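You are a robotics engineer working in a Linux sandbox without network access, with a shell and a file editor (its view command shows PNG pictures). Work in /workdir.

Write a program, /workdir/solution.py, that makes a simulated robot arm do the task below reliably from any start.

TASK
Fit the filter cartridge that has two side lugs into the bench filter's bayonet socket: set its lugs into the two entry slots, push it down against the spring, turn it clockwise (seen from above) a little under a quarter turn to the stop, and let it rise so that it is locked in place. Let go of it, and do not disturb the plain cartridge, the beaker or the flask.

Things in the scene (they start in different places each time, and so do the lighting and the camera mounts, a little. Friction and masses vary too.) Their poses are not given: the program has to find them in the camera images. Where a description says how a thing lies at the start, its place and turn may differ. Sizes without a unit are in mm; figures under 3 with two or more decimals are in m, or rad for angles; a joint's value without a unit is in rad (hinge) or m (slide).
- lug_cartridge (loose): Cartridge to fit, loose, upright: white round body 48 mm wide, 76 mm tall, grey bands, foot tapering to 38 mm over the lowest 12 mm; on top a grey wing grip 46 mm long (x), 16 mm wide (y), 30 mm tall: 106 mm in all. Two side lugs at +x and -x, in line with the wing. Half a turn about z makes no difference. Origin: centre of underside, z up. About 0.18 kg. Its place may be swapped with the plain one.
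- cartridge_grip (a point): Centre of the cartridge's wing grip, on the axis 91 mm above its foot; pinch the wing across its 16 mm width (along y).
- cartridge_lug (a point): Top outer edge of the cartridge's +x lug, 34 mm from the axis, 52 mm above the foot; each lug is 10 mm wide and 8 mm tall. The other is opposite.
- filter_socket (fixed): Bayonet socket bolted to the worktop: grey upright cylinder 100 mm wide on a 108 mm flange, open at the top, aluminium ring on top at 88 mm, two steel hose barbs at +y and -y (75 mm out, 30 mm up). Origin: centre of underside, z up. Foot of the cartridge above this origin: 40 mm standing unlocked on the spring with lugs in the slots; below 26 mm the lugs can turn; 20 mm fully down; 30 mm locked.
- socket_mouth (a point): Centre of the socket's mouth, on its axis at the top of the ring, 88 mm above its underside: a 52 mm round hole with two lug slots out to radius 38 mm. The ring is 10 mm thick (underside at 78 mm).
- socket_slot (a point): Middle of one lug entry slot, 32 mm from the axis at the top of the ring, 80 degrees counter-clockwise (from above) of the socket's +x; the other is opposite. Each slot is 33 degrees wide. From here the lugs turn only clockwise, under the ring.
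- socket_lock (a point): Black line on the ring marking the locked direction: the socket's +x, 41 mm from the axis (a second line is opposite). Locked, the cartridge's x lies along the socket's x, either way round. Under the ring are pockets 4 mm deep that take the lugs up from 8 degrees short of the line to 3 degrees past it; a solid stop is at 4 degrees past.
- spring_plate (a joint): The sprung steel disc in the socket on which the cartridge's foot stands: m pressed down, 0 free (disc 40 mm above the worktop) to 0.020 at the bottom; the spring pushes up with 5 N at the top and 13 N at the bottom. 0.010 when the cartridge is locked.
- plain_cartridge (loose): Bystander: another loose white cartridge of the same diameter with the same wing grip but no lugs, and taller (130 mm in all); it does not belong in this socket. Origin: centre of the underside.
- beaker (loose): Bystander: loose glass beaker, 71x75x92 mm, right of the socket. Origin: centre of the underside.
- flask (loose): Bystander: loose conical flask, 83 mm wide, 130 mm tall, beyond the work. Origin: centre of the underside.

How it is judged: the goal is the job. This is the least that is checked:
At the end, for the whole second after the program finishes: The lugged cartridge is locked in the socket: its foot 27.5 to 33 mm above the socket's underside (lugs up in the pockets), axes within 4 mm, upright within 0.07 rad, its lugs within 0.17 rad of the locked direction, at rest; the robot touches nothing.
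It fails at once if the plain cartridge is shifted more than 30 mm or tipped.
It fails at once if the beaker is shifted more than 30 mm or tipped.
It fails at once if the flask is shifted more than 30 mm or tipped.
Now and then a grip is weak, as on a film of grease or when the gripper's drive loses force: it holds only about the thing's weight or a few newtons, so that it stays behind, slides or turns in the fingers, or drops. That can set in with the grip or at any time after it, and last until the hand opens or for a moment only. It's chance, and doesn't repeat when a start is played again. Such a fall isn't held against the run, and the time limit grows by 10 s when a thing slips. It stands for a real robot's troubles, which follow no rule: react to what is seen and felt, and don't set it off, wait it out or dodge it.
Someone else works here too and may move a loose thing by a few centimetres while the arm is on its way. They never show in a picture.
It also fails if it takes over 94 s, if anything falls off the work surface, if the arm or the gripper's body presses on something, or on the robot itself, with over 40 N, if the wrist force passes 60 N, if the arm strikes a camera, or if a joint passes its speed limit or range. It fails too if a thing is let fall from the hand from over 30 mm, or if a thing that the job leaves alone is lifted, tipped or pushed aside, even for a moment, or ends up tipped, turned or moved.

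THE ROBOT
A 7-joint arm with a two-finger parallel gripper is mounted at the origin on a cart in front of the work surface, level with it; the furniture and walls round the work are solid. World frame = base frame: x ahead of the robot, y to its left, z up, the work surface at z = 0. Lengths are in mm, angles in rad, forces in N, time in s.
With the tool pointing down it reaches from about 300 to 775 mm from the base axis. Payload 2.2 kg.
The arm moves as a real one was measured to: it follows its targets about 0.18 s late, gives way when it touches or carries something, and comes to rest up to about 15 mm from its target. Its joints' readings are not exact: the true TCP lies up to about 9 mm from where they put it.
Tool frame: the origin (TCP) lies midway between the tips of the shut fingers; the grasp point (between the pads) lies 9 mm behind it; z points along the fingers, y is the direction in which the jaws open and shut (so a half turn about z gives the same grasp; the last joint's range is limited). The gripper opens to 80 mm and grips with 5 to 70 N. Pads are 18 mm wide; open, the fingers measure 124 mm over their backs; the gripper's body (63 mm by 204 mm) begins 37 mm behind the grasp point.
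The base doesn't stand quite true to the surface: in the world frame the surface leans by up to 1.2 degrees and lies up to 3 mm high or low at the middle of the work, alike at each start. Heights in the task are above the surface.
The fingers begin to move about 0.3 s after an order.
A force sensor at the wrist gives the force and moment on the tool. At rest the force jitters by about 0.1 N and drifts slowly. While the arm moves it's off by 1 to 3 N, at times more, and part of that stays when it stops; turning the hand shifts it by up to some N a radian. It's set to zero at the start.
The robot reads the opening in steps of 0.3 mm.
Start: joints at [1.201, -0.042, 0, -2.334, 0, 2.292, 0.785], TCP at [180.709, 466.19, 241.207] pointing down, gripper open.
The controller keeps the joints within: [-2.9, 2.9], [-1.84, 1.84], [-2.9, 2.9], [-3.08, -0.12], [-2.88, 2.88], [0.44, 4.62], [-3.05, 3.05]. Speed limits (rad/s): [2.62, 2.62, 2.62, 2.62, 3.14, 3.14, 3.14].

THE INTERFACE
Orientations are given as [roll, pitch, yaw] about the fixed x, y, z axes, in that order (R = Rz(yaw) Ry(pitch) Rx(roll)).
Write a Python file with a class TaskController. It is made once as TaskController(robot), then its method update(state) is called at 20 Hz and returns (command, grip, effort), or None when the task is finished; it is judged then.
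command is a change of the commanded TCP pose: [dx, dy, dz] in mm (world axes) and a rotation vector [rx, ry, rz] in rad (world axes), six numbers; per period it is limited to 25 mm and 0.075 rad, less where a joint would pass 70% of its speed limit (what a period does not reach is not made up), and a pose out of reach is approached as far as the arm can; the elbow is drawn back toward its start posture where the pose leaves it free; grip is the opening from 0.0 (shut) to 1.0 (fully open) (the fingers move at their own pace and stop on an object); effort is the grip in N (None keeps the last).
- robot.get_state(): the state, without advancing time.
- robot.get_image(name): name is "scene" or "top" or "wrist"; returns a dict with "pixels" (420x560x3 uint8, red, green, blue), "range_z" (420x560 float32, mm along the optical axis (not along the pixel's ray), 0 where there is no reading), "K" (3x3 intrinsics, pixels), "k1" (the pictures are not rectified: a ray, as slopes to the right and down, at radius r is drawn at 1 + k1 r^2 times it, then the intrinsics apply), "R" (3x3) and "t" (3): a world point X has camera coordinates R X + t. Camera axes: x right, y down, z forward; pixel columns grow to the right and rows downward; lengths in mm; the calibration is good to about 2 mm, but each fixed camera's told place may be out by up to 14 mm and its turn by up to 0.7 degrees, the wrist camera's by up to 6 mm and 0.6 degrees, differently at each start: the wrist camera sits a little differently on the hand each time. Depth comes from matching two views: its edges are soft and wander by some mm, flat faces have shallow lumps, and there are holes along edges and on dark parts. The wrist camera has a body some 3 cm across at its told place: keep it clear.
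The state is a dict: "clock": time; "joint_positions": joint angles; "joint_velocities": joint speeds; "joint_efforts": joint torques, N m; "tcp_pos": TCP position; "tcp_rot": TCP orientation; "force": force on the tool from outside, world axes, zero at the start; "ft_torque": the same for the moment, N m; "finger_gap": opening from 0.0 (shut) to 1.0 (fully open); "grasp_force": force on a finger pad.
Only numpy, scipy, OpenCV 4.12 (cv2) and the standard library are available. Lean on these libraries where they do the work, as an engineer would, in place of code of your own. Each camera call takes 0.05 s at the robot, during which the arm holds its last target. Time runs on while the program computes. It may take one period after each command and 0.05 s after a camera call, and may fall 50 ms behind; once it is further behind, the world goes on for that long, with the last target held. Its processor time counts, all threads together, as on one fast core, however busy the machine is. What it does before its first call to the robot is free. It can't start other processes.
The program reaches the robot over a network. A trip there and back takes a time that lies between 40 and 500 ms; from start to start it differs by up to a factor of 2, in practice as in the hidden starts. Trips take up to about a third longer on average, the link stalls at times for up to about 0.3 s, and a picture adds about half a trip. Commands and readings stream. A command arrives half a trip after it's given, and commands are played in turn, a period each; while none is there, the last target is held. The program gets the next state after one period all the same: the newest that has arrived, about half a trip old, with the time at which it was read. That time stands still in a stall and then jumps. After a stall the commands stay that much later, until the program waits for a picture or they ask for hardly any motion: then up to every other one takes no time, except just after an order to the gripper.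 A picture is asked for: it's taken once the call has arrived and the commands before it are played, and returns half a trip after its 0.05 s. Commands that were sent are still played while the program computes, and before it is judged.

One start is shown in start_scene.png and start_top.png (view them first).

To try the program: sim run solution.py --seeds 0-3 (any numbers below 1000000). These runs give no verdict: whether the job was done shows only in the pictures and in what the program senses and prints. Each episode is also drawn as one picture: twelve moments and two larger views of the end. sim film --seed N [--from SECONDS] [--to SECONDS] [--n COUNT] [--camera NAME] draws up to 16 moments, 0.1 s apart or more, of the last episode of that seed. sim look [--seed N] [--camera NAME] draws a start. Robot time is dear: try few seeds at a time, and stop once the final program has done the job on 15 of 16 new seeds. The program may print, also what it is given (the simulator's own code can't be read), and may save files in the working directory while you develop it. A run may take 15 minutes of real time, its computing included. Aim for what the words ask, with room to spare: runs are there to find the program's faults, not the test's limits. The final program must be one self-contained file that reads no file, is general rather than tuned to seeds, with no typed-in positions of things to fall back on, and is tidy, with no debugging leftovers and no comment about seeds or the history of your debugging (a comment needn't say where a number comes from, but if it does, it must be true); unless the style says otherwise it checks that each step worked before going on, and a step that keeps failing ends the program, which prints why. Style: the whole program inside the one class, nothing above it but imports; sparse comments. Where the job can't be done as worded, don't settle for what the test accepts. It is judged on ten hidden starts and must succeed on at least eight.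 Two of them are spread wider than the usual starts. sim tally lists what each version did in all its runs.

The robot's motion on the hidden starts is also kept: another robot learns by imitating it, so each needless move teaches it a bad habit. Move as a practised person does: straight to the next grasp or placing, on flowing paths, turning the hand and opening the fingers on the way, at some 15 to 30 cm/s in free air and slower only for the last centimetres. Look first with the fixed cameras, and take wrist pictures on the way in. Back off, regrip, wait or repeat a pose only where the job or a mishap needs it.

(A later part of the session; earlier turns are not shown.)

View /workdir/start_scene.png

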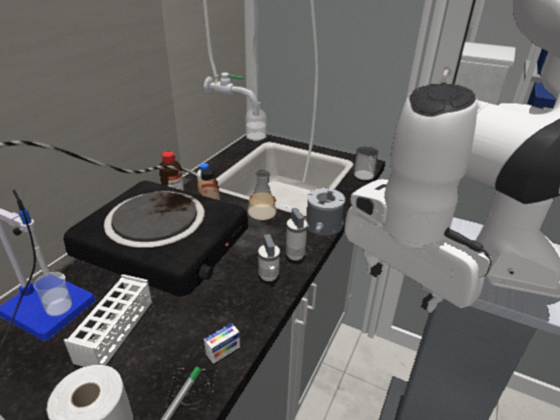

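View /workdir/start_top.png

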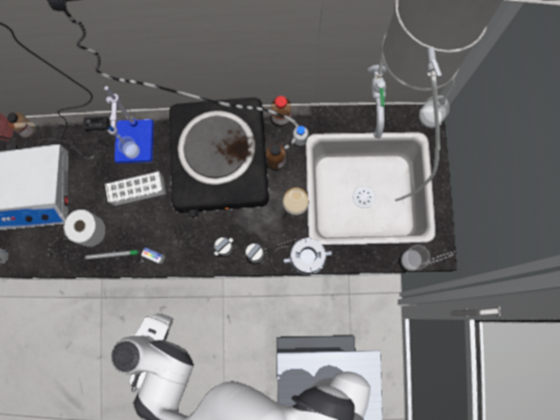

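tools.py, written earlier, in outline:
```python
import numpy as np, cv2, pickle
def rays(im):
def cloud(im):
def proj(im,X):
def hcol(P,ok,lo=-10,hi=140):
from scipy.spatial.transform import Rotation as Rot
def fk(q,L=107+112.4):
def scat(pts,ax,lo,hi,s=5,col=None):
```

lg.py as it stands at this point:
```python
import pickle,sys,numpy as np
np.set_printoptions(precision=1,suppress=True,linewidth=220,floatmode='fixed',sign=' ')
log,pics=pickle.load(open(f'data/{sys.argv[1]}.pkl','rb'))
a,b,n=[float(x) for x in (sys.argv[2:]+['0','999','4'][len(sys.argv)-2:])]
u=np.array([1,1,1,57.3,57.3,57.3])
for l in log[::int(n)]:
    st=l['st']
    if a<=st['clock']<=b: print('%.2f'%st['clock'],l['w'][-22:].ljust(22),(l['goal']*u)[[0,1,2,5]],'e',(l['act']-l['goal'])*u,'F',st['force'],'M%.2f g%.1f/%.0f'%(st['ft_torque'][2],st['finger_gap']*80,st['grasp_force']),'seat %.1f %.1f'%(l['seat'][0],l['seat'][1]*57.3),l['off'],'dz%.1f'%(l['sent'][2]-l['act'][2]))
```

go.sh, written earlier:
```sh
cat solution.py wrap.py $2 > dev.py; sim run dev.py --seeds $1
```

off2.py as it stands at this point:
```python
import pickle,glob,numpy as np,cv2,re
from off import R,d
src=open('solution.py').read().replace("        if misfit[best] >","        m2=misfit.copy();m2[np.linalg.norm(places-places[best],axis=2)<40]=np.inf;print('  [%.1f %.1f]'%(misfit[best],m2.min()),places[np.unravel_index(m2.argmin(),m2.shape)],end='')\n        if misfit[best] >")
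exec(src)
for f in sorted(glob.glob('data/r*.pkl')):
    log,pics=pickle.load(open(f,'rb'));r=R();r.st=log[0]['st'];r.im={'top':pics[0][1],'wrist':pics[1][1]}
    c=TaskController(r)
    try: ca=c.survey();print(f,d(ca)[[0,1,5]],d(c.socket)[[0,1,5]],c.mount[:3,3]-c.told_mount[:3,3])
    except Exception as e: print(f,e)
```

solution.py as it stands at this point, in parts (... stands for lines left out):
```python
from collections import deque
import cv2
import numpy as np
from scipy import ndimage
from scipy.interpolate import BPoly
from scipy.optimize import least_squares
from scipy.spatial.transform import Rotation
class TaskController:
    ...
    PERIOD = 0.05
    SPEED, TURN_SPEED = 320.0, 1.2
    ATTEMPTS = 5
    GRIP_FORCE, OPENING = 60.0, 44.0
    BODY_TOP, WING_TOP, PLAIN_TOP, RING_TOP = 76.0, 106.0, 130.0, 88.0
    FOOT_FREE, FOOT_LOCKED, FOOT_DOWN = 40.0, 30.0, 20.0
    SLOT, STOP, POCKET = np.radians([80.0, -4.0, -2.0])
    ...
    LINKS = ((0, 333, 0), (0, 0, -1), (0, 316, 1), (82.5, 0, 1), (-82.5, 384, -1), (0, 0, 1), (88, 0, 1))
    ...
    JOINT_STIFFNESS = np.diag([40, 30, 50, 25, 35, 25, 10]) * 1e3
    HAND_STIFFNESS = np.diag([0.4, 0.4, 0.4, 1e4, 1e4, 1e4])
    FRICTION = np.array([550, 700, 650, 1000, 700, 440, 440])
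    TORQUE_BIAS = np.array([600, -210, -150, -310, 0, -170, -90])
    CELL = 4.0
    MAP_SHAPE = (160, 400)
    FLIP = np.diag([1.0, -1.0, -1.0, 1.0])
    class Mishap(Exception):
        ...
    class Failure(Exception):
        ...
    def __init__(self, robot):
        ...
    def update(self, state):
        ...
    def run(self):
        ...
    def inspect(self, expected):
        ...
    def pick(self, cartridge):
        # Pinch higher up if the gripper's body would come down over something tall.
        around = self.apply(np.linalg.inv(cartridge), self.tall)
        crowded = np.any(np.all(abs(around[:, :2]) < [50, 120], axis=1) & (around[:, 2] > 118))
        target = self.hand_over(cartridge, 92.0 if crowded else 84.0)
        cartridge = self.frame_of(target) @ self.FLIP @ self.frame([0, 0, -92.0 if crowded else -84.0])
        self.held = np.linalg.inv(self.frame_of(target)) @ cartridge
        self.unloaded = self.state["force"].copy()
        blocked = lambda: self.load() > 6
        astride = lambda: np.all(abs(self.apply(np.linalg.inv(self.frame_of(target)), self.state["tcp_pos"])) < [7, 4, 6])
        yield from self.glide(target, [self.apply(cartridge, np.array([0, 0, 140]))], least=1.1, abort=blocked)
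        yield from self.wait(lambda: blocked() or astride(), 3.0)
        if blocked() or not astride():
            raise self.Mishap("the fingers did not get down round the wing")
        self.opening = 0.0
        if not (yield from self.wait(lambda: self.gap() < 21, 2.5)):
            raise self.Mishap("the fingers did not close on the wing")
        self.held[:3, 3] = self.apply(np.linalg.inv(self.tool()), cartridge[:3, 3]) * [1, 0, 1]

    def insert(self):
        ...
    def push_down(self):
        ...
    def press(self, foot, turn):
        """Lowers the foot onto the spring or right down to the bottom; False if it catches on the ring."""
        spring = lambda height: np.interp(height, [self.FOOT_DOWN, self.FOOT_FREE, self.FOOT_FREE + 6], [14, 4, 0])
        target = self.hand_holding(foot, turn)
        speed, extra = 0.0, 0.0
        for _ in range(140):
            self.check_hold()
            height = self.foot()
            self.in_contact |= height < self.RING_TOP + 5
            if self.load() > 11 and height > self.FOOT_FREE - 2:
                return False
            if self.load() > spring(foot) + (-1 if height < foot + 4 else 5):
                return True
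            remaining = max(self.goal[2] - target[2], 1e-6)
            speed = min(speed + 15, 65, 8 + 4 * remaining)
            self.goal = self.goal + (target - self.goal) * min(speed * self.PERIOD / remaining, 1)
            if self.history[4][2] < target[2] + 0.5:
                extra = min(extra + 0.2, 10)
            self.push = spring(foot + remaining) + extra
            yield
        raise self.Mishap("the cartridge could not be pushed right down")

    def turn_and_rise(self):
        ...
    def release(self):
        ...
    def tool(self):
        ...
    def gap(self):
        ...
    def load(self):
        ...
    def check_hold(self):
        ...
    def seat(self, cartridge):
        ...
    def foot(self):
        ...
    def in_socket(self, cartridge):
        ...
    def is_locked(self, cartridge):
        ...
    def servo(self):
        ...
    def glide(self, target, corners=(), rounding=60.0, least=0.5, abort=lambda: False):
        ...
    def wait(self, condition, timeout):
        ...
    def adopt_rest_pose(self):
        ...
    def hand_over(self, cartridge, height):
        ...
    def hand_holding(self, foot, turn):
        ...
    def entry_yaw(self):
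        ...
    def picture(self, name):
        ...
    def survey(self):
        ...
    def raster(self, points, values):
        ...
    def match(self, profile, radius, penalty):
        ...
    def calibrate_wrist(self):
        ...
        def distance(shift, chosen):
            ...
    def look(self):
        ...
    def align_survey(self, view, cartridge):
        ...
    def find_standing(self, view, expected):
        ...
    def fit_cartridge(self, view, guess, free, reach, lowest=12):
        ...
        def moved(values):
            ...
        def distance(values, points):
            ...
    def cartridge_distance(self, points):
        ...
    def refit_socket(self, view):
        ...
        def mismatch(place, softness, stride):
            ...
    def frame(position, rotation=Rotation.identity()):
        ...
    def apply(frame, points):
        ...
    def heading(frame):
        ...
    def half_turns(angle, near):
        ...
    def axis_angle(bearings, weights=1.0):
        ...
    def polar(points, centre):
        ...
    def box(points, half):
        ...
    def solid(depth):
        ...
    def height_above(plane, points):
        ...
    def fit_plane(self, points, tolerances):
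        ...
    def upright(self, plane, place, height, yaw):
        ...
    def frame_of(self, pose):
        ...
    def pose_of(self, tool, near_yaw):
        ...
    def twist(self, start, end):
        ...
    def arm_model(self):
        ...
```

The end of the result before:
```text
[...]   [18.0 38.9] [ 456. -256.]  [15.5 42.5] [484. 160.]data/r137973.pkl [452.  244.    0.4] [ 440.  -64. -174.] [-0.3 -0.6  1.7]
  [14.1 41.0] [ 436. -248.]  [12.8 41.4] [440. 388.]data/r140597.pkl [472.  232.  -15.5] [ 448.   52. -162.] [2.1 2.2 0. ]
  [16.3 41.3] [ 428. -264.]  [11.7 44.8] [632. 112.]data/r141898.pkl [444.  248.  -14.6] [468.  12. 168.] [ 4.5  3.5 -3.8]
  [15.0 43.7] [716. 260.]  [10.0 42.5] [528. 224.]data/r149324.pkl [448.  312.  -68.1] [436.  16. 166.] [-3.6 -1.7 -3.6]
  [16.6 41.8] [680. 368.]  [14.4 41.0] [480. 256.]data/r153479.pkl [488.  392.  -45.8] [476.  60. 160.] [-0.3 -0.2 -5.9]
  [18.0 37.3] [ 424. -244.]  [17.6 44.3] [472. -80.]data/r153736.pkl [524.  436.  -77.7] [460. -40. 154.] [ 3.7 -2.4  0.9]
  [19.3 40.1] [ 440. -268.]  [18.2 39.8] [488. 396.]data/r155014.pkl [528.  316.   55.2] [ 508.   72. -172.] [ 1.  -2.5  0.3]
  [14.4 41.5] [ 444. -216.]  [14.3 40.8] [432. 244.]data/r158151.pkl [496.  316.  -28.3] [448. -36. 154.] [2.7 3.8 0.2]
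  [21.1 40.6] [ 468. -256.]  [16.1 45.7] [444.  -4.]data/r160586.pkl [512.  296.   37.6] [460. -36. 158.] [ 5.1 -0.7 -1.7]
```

```bash
cd /workdir; bash go.sh 11-22 | grep -v drawn | cut -c1-200
```

```text
seed 11: ran (20.9 s, 0.56 s of it while the program computed)
  peaks (forces smoothed over 0.04 s; joint_speed as a share of its limit): {'wrist_N': 19.9, 'joint_speed': 0.38}
  printed:
    4.4 seen [ 468.4  167.6    3.5    2.2   -0.  -141.8] exp [444. 172.   0.] 
    7.5 picked err in tool [ 1.1  2.6 84.9] sock guess [448.  -16.    3.5 154. ]
    10.5 press socket [445.1 -19.5   4.8   1.4   1.7 156.1] held [  1.1  -0.6 -85.    0.    0.8  -0. ]
    12.5 pressed foot 19.7 load 30.8 [-3.7  0.  29.6]
    16.8 release seat [27.6 -3.3] maxM 0.60 [-5.7  1.3  6.4]
    19.2 seen [443.8 -17.2  34.9   1.5   1.3 153.5] exp [443.7 -13.7  31.9] seat 30.0 -3.7 off [-1.6 -1.6]
    The cartridge is locked in the socket.
    r136397
seed 12: ran (22.56 s, 0.61 s of it while the program computed)
  peaks (forces smoothed over 0.04 s; joint_speed as a share of its limit): {'wrist_N': 19.51, 'joint_speed': 0.36}
  printed:
    4.5 seen [525.4 366.9   2.9  -1.7   0.1  48. ] exp [520. 384.   0.] 
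    7.3 picked err in tool [ 1.9  1.9 82.2] sock guess [448.   48.    2.9 162. ]
    11.7 press socket [447.1  45.7   4.7   1.2   1.  163.7] held [  2.2   0.3 -82.5  -0.    0.3   0. ]
    13.9 pressed foot 19.0 load 32.5 [-6.4 -0.6 30.1]
    18.3 release seat [27.6 -2.9] maxM 0.62 [-3.2  0.6  5.6]
    20.9 seen [449.1  47.6  34.4   0.9   1.3 161.4] exp [448.   50.3  32.4] seat 29.9 -2.4 off [-1.8 -0.9]
    The cartridge is locked in the socket.
    r130290
seed 13: ran (24.17 s, 0.57 s of it while the program computed)
  peaks (forces smoothed over 0.04 s; joint_speed as a share of its limit): {'wrist_N': 21.81, 'joint_speed': 0.36}; upsets: ['lug_cartridge was moved 32 mm at 3.3 s']
  printed:
    4.5 seen [477.7 423.4   1.4  -1.9   1.   91.5] exp [500. 468.   0.] 
    7.4 picked err in tool [ 0.7  1.  82.7] sock guess [484.    4.    1.4 168. ]
    12.5 press socket [480.1  -2.5   5.1   1.2   1.4 168.3] held [  2.8   0.6 -81.9   0.   -0.3  -0. ]
    14.8 pressed foot 19.5 load 32.0 [-5.8  0.1 29.7]
    19.4 release seat [28.5 -3.2] maxM 0.60 [-3.2  1.1  5.3]
    22.4 seen [480.3  -2.8  35.1   1.6   1.6 165.4] exp [479.4   1.   33. ] seat 30.0 -3.5 off [-1.6 -1.5]
    The cartridge is locked in the socket.
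    r166827
seed 14: ran (22.99 s, 0.56 s of it while the program computed)
  peaks (forces smoothed over 0.04 s; joint_speed as a share of its limit): {'wrist_N': 19.93, 'joint_speed': 0.38}
  printed:
    4.1 seen [449.4 386.5   2.1  -0.9   1.3 104.9] exp [440. 408.   0.] 
    7.1 picked err in tool [-0.6  2.8 82.6] sock guess [456.    8.    2.1 164. ]
    11.6 press socket [452.3   6.5   4.7   1.2   0.9 162.6] held [  1.1  -0.2 -82.9   0.    0.8  -0. ]
    13.8 pressed foot 19.7 load 14.4 [-0.8  0.5 12.2]
    18.4 release seat [27.9 -3.3] maxM 0.57 [-4.6 -0.   5.1]
    21.2 seen [454.2   8.2  34.7   0.9   1.5 160.5] exp [452.9  10.9  32.5] seat 30.0 -2.7 off [-1.7 -1.3]
    The cartridge is locked in the socket.
    r163465
seed 15: ran (22.43 s, 0.57 s of it while the program computed)
  peaks (forces smoothed over 0.04 s; joint_speed as a share of its limit): {'wrist_N': 19.18, 'joint_speed': 0.47}
  printed:
    4.9 seen [545.  175.2   4.6   0.1   2.4 125.3] exp [540. 196.   0.] 
    8.1 picked err in tool [-1.8  2.1 81.2] sock guess [468.  -32.    4.6 172. ]
    11.7 press socket [466.9 -35.3   5.7   2.1   0.5 173.2] held [  1.3  -0.2 -81.4  -0.    0.4   0. ]
    13.8 pressed foot 19.2 load 18.3 [-3.1  0.9 17.1]
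    18.1 release seat [27.  -3.4] maxM 0.62 [-4.1  0.4  6.5]
    20.8 seen [467.6 -31.   35.4   1.3   0.6 170.7] exp [468.2 -29.   31.5] seat 29.9 -3.7 off [-1.6 -0.9]
    The cartridge is locked in the socket.
    r156122
seed 16: ran (23.79 s, 0.6 s of it while the program computed)
  peaks (forces smoothed over 0.04 s; joint_speed as a share of its limit): {'wrist_N': 18.6, 'joint_speed': 0.37}; upsets: ['lug_cartridge was moved 20 mm at 3.5 s']
  printed:
    4.8 seen [ 531.7  295.4    3.7    2.    -0.1 -139.1] exp [500. 292.   0.] 
    8.1 picked err in tool [ 1.6  0.8 85.5] sock guess [492.    0.    3.7 172. ]
    12.6 press socket [488.3  -8.    6.1   1.8   1.1 172.6] held [  1.9  -0.2 -86.   -0.    0.5  -0. ]
    14.8 pressed foot 18.8 load 18.2 [-2.5  1.3 16.8]
    19.2 release seat [26.9 -3.6] maxM 0.55 [-5.6  1.6  6.1]
    22.0 seen [487.8  -5.8  35.5   1.6   1.1 169.8] exp [487.7  -3.   32.4] seat 29.8 -2.9 off [-1.6 -0.8]
    The cartridge is locked in the socket.
    r134019
seed 17: ran (21.09 s, 0.59 s of it while the program computed)
  peaks (forces smoothed over 0.04 s; joint_speed as a share of its limit): {'wrist_N': 19.36, 'joint_speed': 0.36}
  printed:
    4.3 seen [504.4 199.9   3.8  -1.3   1.4  94.6] exp [480. 216.   0.] 
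    8.3 picked err in tool [-2.4 -0.9 85.8] sock guess [512.   76.    3.8 170. ]
    11.1 press socket [511.2  69.1   4.6   1.6   1.3 174.8] held [ -0.8   0.7 -86.   -0.    0.7  -0. ]
    13.1 pressed foot 19.6 load 26.8 [-4.2  0.5 24.6]
    17.1 release seat [28.2 -3. ] maxM 0.69 [-3.6 -0.5  5.6]
    19.4 seen [510.6  70.9  34.5   1.7   1.3 172.8] exp [509.7  74.3  32.4] seat 30.0 -2.8 off [-1.6 -1. ]
    The cartridge is locked in the socket.
    r162373
seed 18: ran (23.79 s, 0.57 s of it while the program computed)
  peaks (forces smoothed over 0.04 s; joint_speed as a share of its limit): {'wrist_N': 21.85, 'joint_speed': 0.38}; upsets: ['lug_cartridge was moved 35 mm at 4.2 s']
  printed:
    5.3 seen [567.1 191.9   4.5  -0.8   1.7 100.6] exp [536. 200.   0.] 
    9.2 picked err in tool [ 0.5 -1.5 85.4] sock guess [440.   40.    4.5 176. ]
    12.7 press socket [441.   41.1   4.4   1.5   1.  173.6] held [  1.8   0.7 -85.6  -0.    0.8   0. ]
    14.9 pressed foot 19.5 load 32.2 [-6.  -0.  30.4]
    19.3 release seat [27.3 -3.1] maxM 0.66 [-2.3  0.6  5.9]
    22.1 seen [441.5  43.6  34.4   1.3   1.2 170.7] exp [440.6  46.4  31.5] seat 29.9 -3.5 off [-1.6 -0.8]
    The cartridge is locked in the socket.
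    r166450
seed 19: ran (21.37 s, 0.54 s of it while the program computed)
  peaks (forces smoothed over 0.04 s; joint_speed as a share of its limit): {'wrist_N': 22.64, 'joint_speed': 0.5}
  printed:
    4.6 seen [526.5 228.2   4.    1.2   1.9 170.3] exp [532. 256.   0.] 
    7.6 picked err in tool [ 2.7 -1.2 81.3] sock guess [456.  44.   4. 156.]
    10.8 press socket [454.3  43.2   4.7   0.8   1.4 157.3] held [  0.2   0.7 -81.2   0.   -0.1  -0. ]
    12.9 pressed foot 19.2 load 27.5 [-4.6  1.  26.3]
    17.1 release seat [27.9 -2.5] maxM 0.67 [-4.2 -1.1  6.5]
    19.7 seen [455.   43.5  34.6   1.    1.8 155.2] exp [453.2  46.7  32.9] seat 29.9 -3.2 off [-1.4 -1.6]
    The cartridge is locked in the socket.
    r159162
seed 20: ran (22.88 s, 0.55 s of it while the program computed)
  peaks (forces smoothed over 0.04 s; joint_speed as a share of its limit): {'wrist_N': 21.81, 'joint_speed': 0.37}; upsets: ['lug_cartridge was moved 26 mm at 3.7 s']
  printed:
    5.0 seen [491.4 229.3   2.6  -1.2   1.3  73. ] exp [504. 208.   0.] 
    8.0 picked err in tool [ 0.6  2.5 81.1] sock guess [ 452.   -24.     2.6 -178. ]
    11.7 press socket [447.2 -24.6   5.2  -2.   -0.3   1.6] held [  3.3  -0.4 -80.5  -0.    0.4   0. ]
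    13.9 pressed foot 19.4 load 19.7 [-2.9  0.6 17.9]
    18.4 release seat [27.1 -3.2] maxM 0.66 [-1.8  0.4  5.9]
    21.1 seen [447.8 -20.4  35.    1.4   0.5 178.8] exp [448.  -18.8  31. ] seat 30.0 -3.4 off [1.6 1.2]
    The cartridge is locked in the socket.
    r117155
seed 21: ran (21.36 s, 0.51 s of it while the program computed)
  peaks (forces smoothed over 0.04 s; joint_speed as a share of its limit): {'wrist_N': 22.26, 'joint_speed': 0.5}
  printed:
    4.5 seen [475.  295.3   2.8   1.1   1.7 158.3] exp [484. 316.   0.] 
    7.2 picked err in tool [ 2.7 -2.3 89.8] sock guess [480.  -32.    2.8 156. ]
    11.1 press socket [476.6 -32.7   5.3   1.4   1.5 159.2] held [ -0.1   1.1 -89.4  -0.    0.1   0. ]
    13.1 pressed foot 19.8 load 26.6 [-4.2  1.2 24.8]
    17.3 release seat [28.7 -2.8] maxM 0.55 [-4.2 -0.4  5.8]
    19.7 seen [476.1 -30.8  35.3   1.6   1.4 157.5] exp [476.2 -27.6  32.8] seat 30.0 -2.1 off [-1.6 -1.2]
    The cartridge is locked in the socket.
    r127755
seed 22: ran (21.27 s, 0.54 s of it while the program computed)
  peaks (forces smoothed over 0.04 s; joint_speed as a share of its limit): {'wrist_N': 21.32, 'joint_speed': 0.36}
  printed:
    3.7 seen [448.9 319.6   2.3  -1.6   0.6  76.2] exp [440. 320.   0.] 
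    6.8 picked err in tool [ 2.1  4.2 84.2] sock guess [ 452.   -56.     2.3 -172. ]
    11.1 press socket [450.4 -59.5   5.3  -1.5  -0.5   8.6] held [  2.7  -1.1 -84.1  -0.    0.7   0. ]
    13.1 pressed foot 19.7 load 17.9 [-2.1 -0.  16.4]
    17.2 release seat [27.9 -3.5] maxM 0.56 [-5.3  0.6  7.1]
    19.6 seen [ 451.2  -58.1   35.5    1.7    0.7 -173.7] exp [450.9 -56.   31.2] seat 30.0 -2.5 off [1.5 1.2]
    The cartridge is locked in the socket.
    r134174
12 run
```

```bash
cd /workdir; python3 - <<'E'
exec(open('ed.py').read())
rep("speed = min(speed + 15, 65, 8 + 4 * remaining)","speed = min(speed + 15, 65, 6 + 2.2 * remaining)")
rep("[14, 4, 0]","[13.5, 4, 0]")
rep("< [7, 4, 6])","< [7, 5, 6])")
save()
E
cat > scan.py <<'E'
import pickle,glob,numpy as np
for f in sorted(glob.glob('data/r*.pkl')):
    log,_=pickle.load(open(f,'rb'))
    w=[(round(l['st']['clock'],1),round(l['st']['grasp_force'])) for i,l in enumerate(log) if l['op']==0 and 14<l['st']['finger_gap']*80<19 and l['st']['grasp_force']<45 and max(m['st']['grasp_force'] for m in log[max(0,i-100):i])>50]
    print(f,w[:1],w[-1:],len(w),'pick wait %.1f'%(sum(l['w'].endswith('pick/wait') for l in log)*.05))
E
python3 scan.py
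mk(){ cat > f_$1.py; }
mk drop <<'E'
def _fault(s,c):
    if not hasattr(s,'t0') and 'insert' in s.where() and s.goal[1]<s.socket[1,3]+s.DY and s.goal[2]>150: s.t0=len(s.log); print('DROP at',s.goal[:3])
    if hasattr(s,'t0') and len(s.log)-s.t0<3: return c[0],0.3,c[2]
    return c
TaskController.fault=_fault; TaskController.DY=260
E
mk stay <<'E'
def _fault(s,c):
    if not hasattr(s,'t0') and 'insert' in s.where(): s.t0=len(s.log)
    if hasattr(s,'t0') and len(s.log)-s.t0<11: return c[0],0.23,c[2]
    return c
TaskController.fault=_fault
E
mk weak <<'E'
def _fault(s,c):
    if not hasattr(s,'t0') and 'press' in s.where(): s.t0=1
    if getattr(s,'t0',0)==1:
        if s.opening>0: s.t0=2
        return c[0],c[1],5.
    return c
TaskController.fault=_fault
E
mk jam <<'E'
_rf=TaskController.refit_socket
def _r(s,v):
    _rf(s,v); s.n=getattr(s,'n',0)+1
    if s.n==1: s.socket[:2,3]+=[10,10]
    if s.n==2: s.socket=s.socket@s.frame([0,0,0],Rotation.from_euler('z',.25))
TaskController.refit_socket=_r
E
mk moved <<'E'
_fs=TaskController.find_standing
def _r(s,v,e):
    c=_fs(s,v,e); s.n=getattr(s,'n',0)+1
    return c@s.frame([0,22,0]) if s.n==1 else c
TaskController.find_standing=_r
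E
for t in stay:30 weak:31 jam:32 moved:33 drop:34-36; do echo == $t; bash go.sh ${t#*:} f_${t%:*}.py | cut -c1-200; done
```

```text
data/r112160.pkl [] [] 0 pick wait 1.4
data/r117155.pkl [] [] 0 pick wait 1.8
data/r123007.pkl [] [] 0 pick wait 1.8
data/r127755.pkl [] [] 0 pick wait 1.5
data/r130290.pkl [] [] 0 pick wait 1.7
data/r134019.pkl [] [] 0 pick wait 2.1
data/r134174.pkl [] [] 0 pick wait 1.8
data/r136397.pkl [] [] 0 pick wait 1.9
data/r137973.pkl [] [] 0 pick wait 2.1
data/r140597.pkl [] [] 0 pick wait 2.3
data/r141898.pkl [(10.8, 45)] [(10.9, 11)] 3 pick wait 1.9
data/r149324.pkl [] [] 0 pick wait 1.2
data/r153479.pkl [] [] 0 pick wait 2.8
data/r153736.pkl [] [] 0 pick wait 0.0
data/r155014.pkl [] [] 0 pick wait 1.9
data/r156122.pkl [] [] 0 pick wait 2.0
data/r158151.pkl [] [] 0 pick wait 0.0
data/r159162.pkl [] [] 0 pick wait 1.7
data/r160586.pkl [] [] 0 pick wait 1.0
data/r162373.pkl [] [] 0 pick wait 2.8
data/r163465.pkl [] [] 0 pick wait 1.8
data/r166450.pkl [] [] 0 pick wait 2.8
data/r166827.pkl [] [] 0 pick wait 1.8
== stay:30
seed 30: ran (29.63 s, 0.6 s of it while the program computed)
  peaks (forces smoothed over 0.04 s; joint_speed as a share of its limit): {'wrist_N': 21.66, 'joint_speed': 0.42}
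  printed:
    4.3 seen [ 466.4  224.     2.9    1.3    0.5 -139.8] exp [448. 228.   0.] 
    7.3 picked err in tool [ 3.5  2.2 83.4] sock guess [ 452.   -28.     2.9 -176. ]
    Trying again: the cartridge slipped out of the fingers
    8.9 release seat [103.9  49.4] maxM 0.01 [ 1.5  2.  -0.6]
    12.1 seen [ 466.4  225.4    2.5    1.3    0.4 -139.1] exp [470.2 212.5   2.9] 
    14.9 picked err in tool [ 3.1  0.2 82.5] sock guess [ 452.   -28.     2.9 -176. ]
    18.6 press socket [445.2 -26.4   4.5  -1.3  -0.2   5.2] held [  3.2   0.3 -82.2   0.   -0.1  -0. ]
    20.9 pressed foot 20.2 load 12.8 [-1.3  0.1 10.4]
    25.3 release seat [28.  -3.7] maxM 0.44 [-3.  -0.2  6.5]
    27.9 seen [ 448.6  -24.9   34.7    1.3    1.2 -177.1] exp [447.4 -22.7  31.6] seat 30.1 -3.0 off [1.6 0.8]
    The cartridge is locked in the socket.
    r127317
seed 30 drawn, picture: /workdir/pics/film_39_30.png
1 run
== weak:31
seed 31: ran (24.86 s, 0.52 s of it while the program computed)
  peaks (forces smoothed over 0.04 s; joint_speed as a share of its limit): {'wrist_N': 23.36, 'joint_speed': 0.35}; upsets: ['lug_cartridge was moved 18 mm at 3.7 s']
  printed:
    4.8 seen [533.6 307.5   2.4  -2.    1.5  80. ] exp [544. 304.   0.] 
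    7.7 picked err in tool [ 1.9  1.6 82.4] sock guess [468.    8.    2.4 178. ]
    11.8 press socket [473.8   9.3   5.   -1.8  -1.2  -1.3] held [  4.8  -0.1 -81.7   0.   -0.3   0. ]
    15.7 pressed foot 14.0 load 12.6 [ 0.2  0.4 10.9]
    20.3 release seat [21.8 -2.5] maxM 0.54 [-5.3 -0.1  5.9]
    23.1 seen [472.6  10.8  34.8   2.    0.9 177. ] exp [472.5  14.3  25.8] seat 29.9 -2.0 off [1.4 0.8]
    The cartridge is locked in the socket.
    r134171
seed 31 drawn, picture: /workdir/pics/film_40_31.png
1 run
== jam:32
seed 32: ran (36.3 s, 0.89 s of it while the program computed)
  peaks (forces smoothed over 0.04 s; joint_speed as a share of its limit): {'wrist_N': 41.12, 'joint_speed': 0.4}
  printed:
    4.1 seen [447.4 298.8   2.8  -0.6   1.5 109.3] exp [440. 332.   0.] 
    6.9 picked err in tool [-1.6  2.5 90.8] sock guess [456.   32.    2.8 164. ]
    10.6 press socket [463.9  35.9   4.8   1.3   1.1 162.3] held [  0.2  -0.5 -91.3  -0.    0.7  -0. ]
    11.7 pressed foot 92.2 load 11.7 [-4.  -0.1 10.6]
    Trying again: the cartridge caught on the ring
    13.7 press socket [453.7  26.8   5.    1.4   0.7 176.9] held [ -2.4   0.9 -95.5  -0.    2.1  -0. ]
    15.5 pressed foot 43.3 load 11.7 [-2.8 -1.5 11.5]
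    Trying again: the cartridge caught on the ring
    17.6 press socket [453.2  26.5   4.7   1.3   1.  162.8] held [ -2.4   1.1 -95.5  -0.    2.2  -0. ]
    19.6 pressed foot 39.5 load 4.7 [-1.3  0.1  3. ]
    Trying again: the cartridge shifted in the fingers, so it needs a fresh grip
    19.6 release seat [39.5 80.5] maxM 0.10 [-1.3  0.1  3. ]
    22.3 seen [450.7  26.3  44.5  -1.2   1.   63. ] exp [451.   28.3  44.4] seat 39.9 80.6 off [1.6 1.9]
    25.2 picked err in tool [ 0.5  2.  82.4] sock guess [453.2  26.6   4.7 162.5]
    25.7 press socket [453.2  26.6   4.7   1.3   1.  162.5] held [  0.5   0.  -82.4  -0.    0.   -0. ]
    27.2 pressed foot 19.5 load 14.2 [-2.3 -1.7 14.3]
    31.8 release seat [29.  -4.3] maxM 0.81 [-4.4  0.8  5.5]
    34.6 seen [454.5  26.6  34.6   0.9   1.4 158.3] exp [452.3  31.1  33.7] seat 29.9 -4.7 off [-1.3  0.7]
    The cartridge is locked in the socket.
    r157242
seed 32 drawn, picture: /workdir/pics/film_41_32.png
1 run
== moved:33
seed 33: ran (28.55 s, 0.62 s of it while the program computed)
  peaks (forces smoothed over 0.04 s; joint_speed as a share of its limit): {'wrist_N': 21.92, 'joint_speed': 0.37}; upsets: ['lug_cartridge was moved 18 mm at 3.6 s']
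  printed:
    4.5 seen [530.4 439.2   2.1  -1.1   1.5 103.3] exp [524. 452.   0.] 
    Trying again: the fingers did not get down round the wing
    6.2 release seat [ 28.3 117.7] maxM 0.01 [-0.8 -1.3 13. ]
    7.9 seen [552.1 444.6   2.3  -1.1   1.5 104.2] exp [529.6 439.7   1.9] 
    12.0 picked err in tool [-2.  -2.9 84.4] sock guess [452.   -8.    2.1 164. ]
    17.3 press socket [453.1  -7.5   4.6   1.2   0.9 167.2] held [ -0.3   1.  -83.9   0.    0.4   0. ]
    19.7 pressed foot 20.2 load 16.4 [-3.2  0.3 15. ]
    24.1 release seat [28.6 -2.7] maxM 0.59 [-3.5 -0.5  6.4]
    26.8 seen [454.7  -6.4  34.7   1.2   1.4 165.4] exp [453.6  -3.5  32.8] seat 30.1 -2.5 off [-1.8 -1.3]
    The cartridge is locked in the socket.
    r157791
seed 33 drawn, picture: /workdir/pics/film_42_33.png
1 run
== drop:34-36
seed 34: ran (15.5 s, 0.43 s of it while the program computed)
  peaks (forces smoothed over 0.04 s; joint_speed as a share of its limit): {'wrist_N': 2.95, 'joint_speed': 0.33}
  printed:
    4.8 seen [509.7 198.7   3.6  -1.1   1.6 100.8] exp [500. 192.   0.] 
    8.7 picked err in tool [ 0.3 -0.9 85.3] sock guess [ 440.    32.     3.6 -172. ]
    DROP at [507.4 200.1 159.7]
    Trying again: the cartridge slipped out of the fingers
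    11.1 release seat [114.9  79.3] maxM 0.02 [0.4 0.  0. ]
    Giving up: the cartridge is not in sight
    r135494
seed 35: ran (13.22 s, 0.43 s of it while the program computed)
  peaks (forces smoothed over 0.04 s; joint_speed as a share of its limit): {'wrist_N': 2.75, 'joint_speed': 0.48}; upsets: ['lug_cartridge was moved 22 mm at 3.1 s']
  printed:
    4.7 seen [530.6 103.7   4.7  -1.4   0.6  49.6] exp [524. 132.   0.] 
    7.2 picked err in tool [ 0.1  2.9 81.4] sock guess [ 452.   -24.     4.7 -158. ]
    DROP at [529.3 105.2 158.4]
    Trying again: the cartridge slipped out of the fingers
    9.2 release seat [115.1  79.5] maxM 0.01 [ 0.3  0.  -0. ]
    Giving up: the cartridge is not in sight
    r132220
seed 36: ran (13.75 s, 0.35 s of it while the program computed)
  peaks (forces smoothed over 0.04 s; joint_speed as a share of its limit): {'wrist_N': 2.4, 'joint_speed': 0.51}
  printed:
    4.4 seen [486.9 152.6   3.9   0.9   1.7 169.6] exp [476. 160.   0.] 
    7.2 picked err in tool [ 5.  -0.2 81.8] sock guess [ 460.   -64.     3.9 -168. ]
    DROP at [484.6 153.8 157.8]
    Trying again: the cartridge slipped out of the fingers
    9.3 release seat [127.7  25.4] maxM 0.02 [ 0.1 -0.8  0.1]
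    Giving up: the cartridge is not in sight
    r150372
seed 34 drawn, picture: /workdir/pics/film_45_34.png
seed 35 drawn, picture: /workdir/pics/film_45_35.png
seed 36 drawn, picture: /workdir/pics/film_45_36.png
3 run
```

```bash
cd /workdir; python3 - <<'E'
from tools import *
A=[]
for k in ('r135494','r132220','r150372'):
    log,pics=pickle.load(open(f'data/{k}.pkl','rb'));im=pics[-1][1];P,ok=cloud(im);A.append(np.vstack([im['pixels'][...,::-1],hcol(P,ok)]))
cv2.imwrite('pics/a.png',np.hstack(A))
E
python3 lg.py r162373 4.5 8.5 3 | cut -c1-150; python3 lg.py r157242 9.5 13 3 | cut -c1-190
```

View /workdir/pics/a.png

View /workdir/pics/film_45_34.png

```text
4.66 pick:670/pick/glide    [ 485.2  210.0  154.4   96.9] e [-5.0  2.6  3.5  0.1  0.0  0.3] F [-0.2 -0.2 -0.1] M-0.02 g44.1/0 seat 73.9 107.2 [  51.8 
4.80 pick:670/pick/glide    [ 495.2  205.5  145.8   96.5] e [-15.0   7.1  12.0   0.3   0.2   0.7] F [-0.4 -0.4  0.2] M-0.02 g44.1/0 seat 73.8 107.2 [ 
4.96 pick:670/pick/glide    [ 500.8  202.9  127.6   95.9] e [-20.6   9.7  30.3   0.5   0.3   1.3] F [-0.2 -0.2 -0.0] M-0.01 g44.1/0 seat 73.8 107.2 [ 
5.07 pick:670/pick/glide    [ 501.9  202.2  108.2   95.3] e [-21.7  10.5  49.6   0.7   0.5   1.9] F [-0.4  0.2  0.1] M-0.01 g44.1/0 seat 73.8 107.2 [ 
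5.25 pick:670/pick/glide    [ 502.2  201.9   94.2   94.8] e [-20.8   8.9  62.7   0.9   0.7   2.1] F [-0.5  0.3  0.2] M-0.01 g44.1/0 seat 72.8 106.9 [ 
5.36 pick:670/pick/glide    [ 502.3  201.7   88.2   94.6] e [-17.1   5.6  66.4   0.9   0.7   1.9] F [-0.8  0.0  0.8] M0.00 g44.1/0 seat 70.4 106.6 [  
5.53 pick:670/pick/wait     [ 502.4  201.7   87.7   94.6] e [-8.4 -0.8 55.6  0.6  0.4  1.4] F [ 0.7  0.5  1.2] M-0.00 g44.1/0 seat 58.7 106.0 [  36.3 
5.65 pick:670/pick/wait     [ 502.4  201.7   87.7   94.6] e [-5.4 -3.6 39.4  0.2  0.2  1.2] F [-0.6  0.0 -0.1] M-0.01 g44.1/0 seat 42.4 105.8 [  32.9 
5.84 pick:670/pick/wait     [ 502.4  201.7   87.7   94.6] e [-5.2 -4.2 13.5 -0.2  0.0  1.1] F [-0.5 -0.1 -0.7] M-0.00 g44.1/0 seat 16.4 105.7 [  33.0 
5.92 pick:670/pick/wait     [ 502.4  201.7   87.7   94.6] e [-5.6 -4.3  5.5 -0.3  0.0  1.1] F [-0.4 -0.7 -0.4] M-0.01 g44.1/0 seat 8.5 105.7 [  33.5 -
6.13 pick:670/pick/wait     [ 502.4  201.7   87.7   94.6] e [-5.8 -4.5 -1.7 -0.2  0.0  1.1] F [-0.6 -0.0 -0.1] M-0.00 g44.1/0 seat 1.3 105.7 [  33.9 -
6.28 pick:670/pick/wait     [ 502.4  201.7   87.7   94.6] e [-5.4 -4.2 -1.6 -0.1 -0.0  1.0] F [-0.4 -0.4  0.1] M0.00 g44.1/0 seat 1.4 105.6 [  33.6 -1
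6.43 pick:670/pick/wait     [ 502.4  201.7   87.7   94.6] e [-5.4 -3.8 -1.6  0.0  0.0  0.9] F [-0.6 -0.3  0.2] M-0.00 g44.1/0 seat 1.4 105.6 [  33.6 -
6.60 pick:670/pick/wait     [ 502.4  201.7   87.7   94.6] e [-5.6 -2.9 -1.7  0.2  0.0  0.8] F [-0.4 -0.3 -0.2] M-0.00 g44.1/0 seat 1.3 105.5 [  34.1 -
6.72 pick:670/pick/wait     [ 502.4  201.7   87.7   94.6] e [-5.5 -2.1 -1.5  0.3  0.1  0.7] F [-0.6 -0.2  0.2] M-0.01 g44.1/0 seat 1.5 105.4 [  34.1 -
6.85 pick:670/pick/wait     [ 502.4  201.7   87.7   94.6] e [-5.1 -1.4 -1.3  0.4  0.0  0.6] F [-0.6 -0.2  0.0] M-0.01 g44.1/0 seat 1.8 105.3 [  33.9 -
7.03 pick:670/pick/wait     [ 502.4  201.7   87.7   94.6] e [-4.4 -0.5 -0.7  0.6  0.0  0.4] F [-0.4 -0.4 -0.1] M-0.01 g44.1/0 seat 2.3 105.1 [  33.3 -
7.17 pick:670/pick/wait     [ 502.4  201.7   87.7   94.6] e [-3.8  0.2 -0.3  0.7 -0.0  0.3] F [-0.3 -0.3  0.1] M-0.01 g44.1/0 seat 2.7 104.9 [  32.9 -
7.35 pick:670/pick/wait     [ 502.4  201.7   87.7   94.6] e [-3.1  0.9  0.2  0.9 -0.0  0.1] F [-0.1 -0.0 -0.0] M-0.01 g44.1/0 seat 3.2 104.7 [  32.3 -
7.49 pick:670/pick/wait     [ 502.4  201.7   87.7   94.6] e [-2.5  1.3  0.5  1.0 -0.1  0.0] F [-0.2  0.1 -0.2] M-0.01 g44.1/0 seat 3.6 104.6 [  31.7 -
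7.66 pick:670/pick/wait     [ 502.4  201.7   87.7   94.6] e [-1.8  1.4  0.9  1.0 -0.2 -0.1] F [-0.1 -0.3  0.1] M-0.01 g44.1/0 seat 4.0 104.6 [  30.9 -
7.79 pick:670/pick/wait     [ 502.4  201.7   87.7   94.6] e [-1.3  1.4  1.2  1.0 -0.2 -0.1] F [-0.2 -0.1 -0.2] M-0.01 g44.1/0 seat 4.2 104.5 [  30.4 -
7.96 pick:670/pick/wait     [ 502.4  201.7   87.7   94.6] e [-0.8  1.4  1.5  0.9 -0.3 -0.1] F [-0.7 -0.1 -0.1] M0.00 g44.1/0 seat 4.5 104.5 [  29.7 -1
8.10 pick:670/pick/wait     [ 502.4  201.7   87.7   94.6] e [-0.4  1.4  1.7  0.9 -0.3 -0.1] F [-0.4 -0.3  0.3] M-0.01 g40.0/0 seat 4.7 104.5 [  29.3 -
8.25 pick:670/pick/wait     [ 502.4  201.7   87.7   94.6] e [-0.1  1.4  1.8  0.8 -0.4 -0.1] F [-0.6 -0.1 -0.2] M-0.02 g25.9/0 seat 4.8 104.5 [  28.9 -
8.40 insert:135/glide       [ 502.4  201.7   88.6   94.5] e [ 0.0  1.4  0.8  0.7 -0.4  0.0] F [-1.3 -0.4  1.5] M-0.02 g15.6/59 seat 2.8 104.5 [  28.1 
10.19 insert:149/glide       [ 453.8   37.8  205.2   63.3] e [-1.7 -0.4  0.8  0.1  0.0  0.1] F [-0.1 -0.2 -1.4] M0.00 g15.6/60 seat 110.2 81.1 [ 8.0  4.4] dz-0.8
10.33 insert:149/glide       [ 459.7   39.7  201.2   62.9] e [-7.6 -2.4  4.9  0.3  0.1  0.5] F [-0.3 -0.1 -1.1] M-0.01 g15.6/60 seat 110.2 81.0 [ 7.9  4.6] dz-6.0
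10.44 insert:149/glide       [ 460.8   40.0  193.9   62.5] e [-8.7 -2.8 12.2  0.6  0.3  0.9] F [-0.0  0.0 -1.4] M-0.00 g15.6/60 seat 110.2 81.0 [ 7.9  4.7] dz-14.4
10.57 insert:149/glide       [ 460.8   40.0  191.9   62.3] e [-8.7 -2.8 14.1  0.7  0.3  1.0] F [ 0.1  0.0 -1.2] M0.01 g15.6/60 seat 110.2 81.0 [ 7.9  4.7] dz-16.6
10.80 insert:150/press/press [ 460.8   39.9  187.4   62.3] e [-8.6 -1.8 18.8  0.7  0.2  1.0] F [ 0.2 -0.1 -1.2] M-0.01 g15.3/60 seat 110.3 81.0 [ 8.0  3.9] dz-21.6
10.89 insert:150/press/press [ 461.0   39.6  177.9   62.3] e [-8.8 -0.7 28.2  0.6  0.2  1.0] F [ 0.3 -0.1 -0.9] M-0.00 g15.3/60 seat 110.3 81.0 [ 8.3  3.1] dz-31.4
11.09 insert:150/press/press [ 461.1   39.4  168.2   62.3] e [-7.4  1.7 33.5  0.4  0.2  0.8] F [ 0.4  0.4 -0.8] M-0.01 g15.3/60 seat 105.9 80.8 [ 7.5  0.9] dz-36.7
11.26 insert:150/press/press [ 461.2   39.1  158.4   62.3] e [-5.6  3.1 34.8  0.0  0.2  0.4] F [-0.3 -0.3 -1.3] M-0.01 g15.3/60 seat 97.4 80.4 [ 6.0 -0.4] dz-38.0
11.38 insert:150/press/press [ 461.3   38.8  148.7   62.3] e [-5.2  3.3 40.2 -0.1  0.3  0.4] F [-0.6  0.1 -1.6] M-0.01 g15.3/60 seat 93.0 80.4 [ 5.5 -0.4] dz-43.3
11.51 insert:150/press/press [ 461.4   38.6  139.0   62.3] e [-4.2  3.1 49.2 -0.2  0.1  0.3] F [-0.9  0.4  2.2] M0.02 g15.3/60 seat 92.4 80.3 [ 4.1 -0.3] dz-52.3
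11.68 insert:156/glide       [ 461.4   38.4  134.3   62.3] e [-2.6  2.9 53.7 -0.1 -0.3  0.2] F [-4.0 -0.1 10.6] M0.03 g15.3/60 seat 92.2 80.2 [ 1.8 -0.8] dz-57.5
11.83 insert:156/glide       [ 461.2   39.1  158.5   62.3] e [-1.0  2.4 29.5  0.1 -0.7  0.0] F [-7.1 -0.6 18.1] M0.05 g15.3/60 seat 92.1 80.0 [ 0.2 -1.8] dz-26.6
11.97 insert:156/glide       [ 460.7   40.2  199.2   62.3] e [ -0.1   1.1 -11.3   0.3  -0.9   0.0] F [-10.2  -1.1  25.4] M0.05 g15.3/61 seat 92.0 80.0 [-0.5 -2.3] dz14.8
12.12 insert:156/glide       [ 460.6   40.5  211.9   62.3] e [  0.5   0.7 -24.2   0.6  -1.1   0.1] F [-13.3  -1.0  33.2] M0.08 g15.3/61 seat 91.9 80.1 [-1.3 -2.8] dz27.7
```

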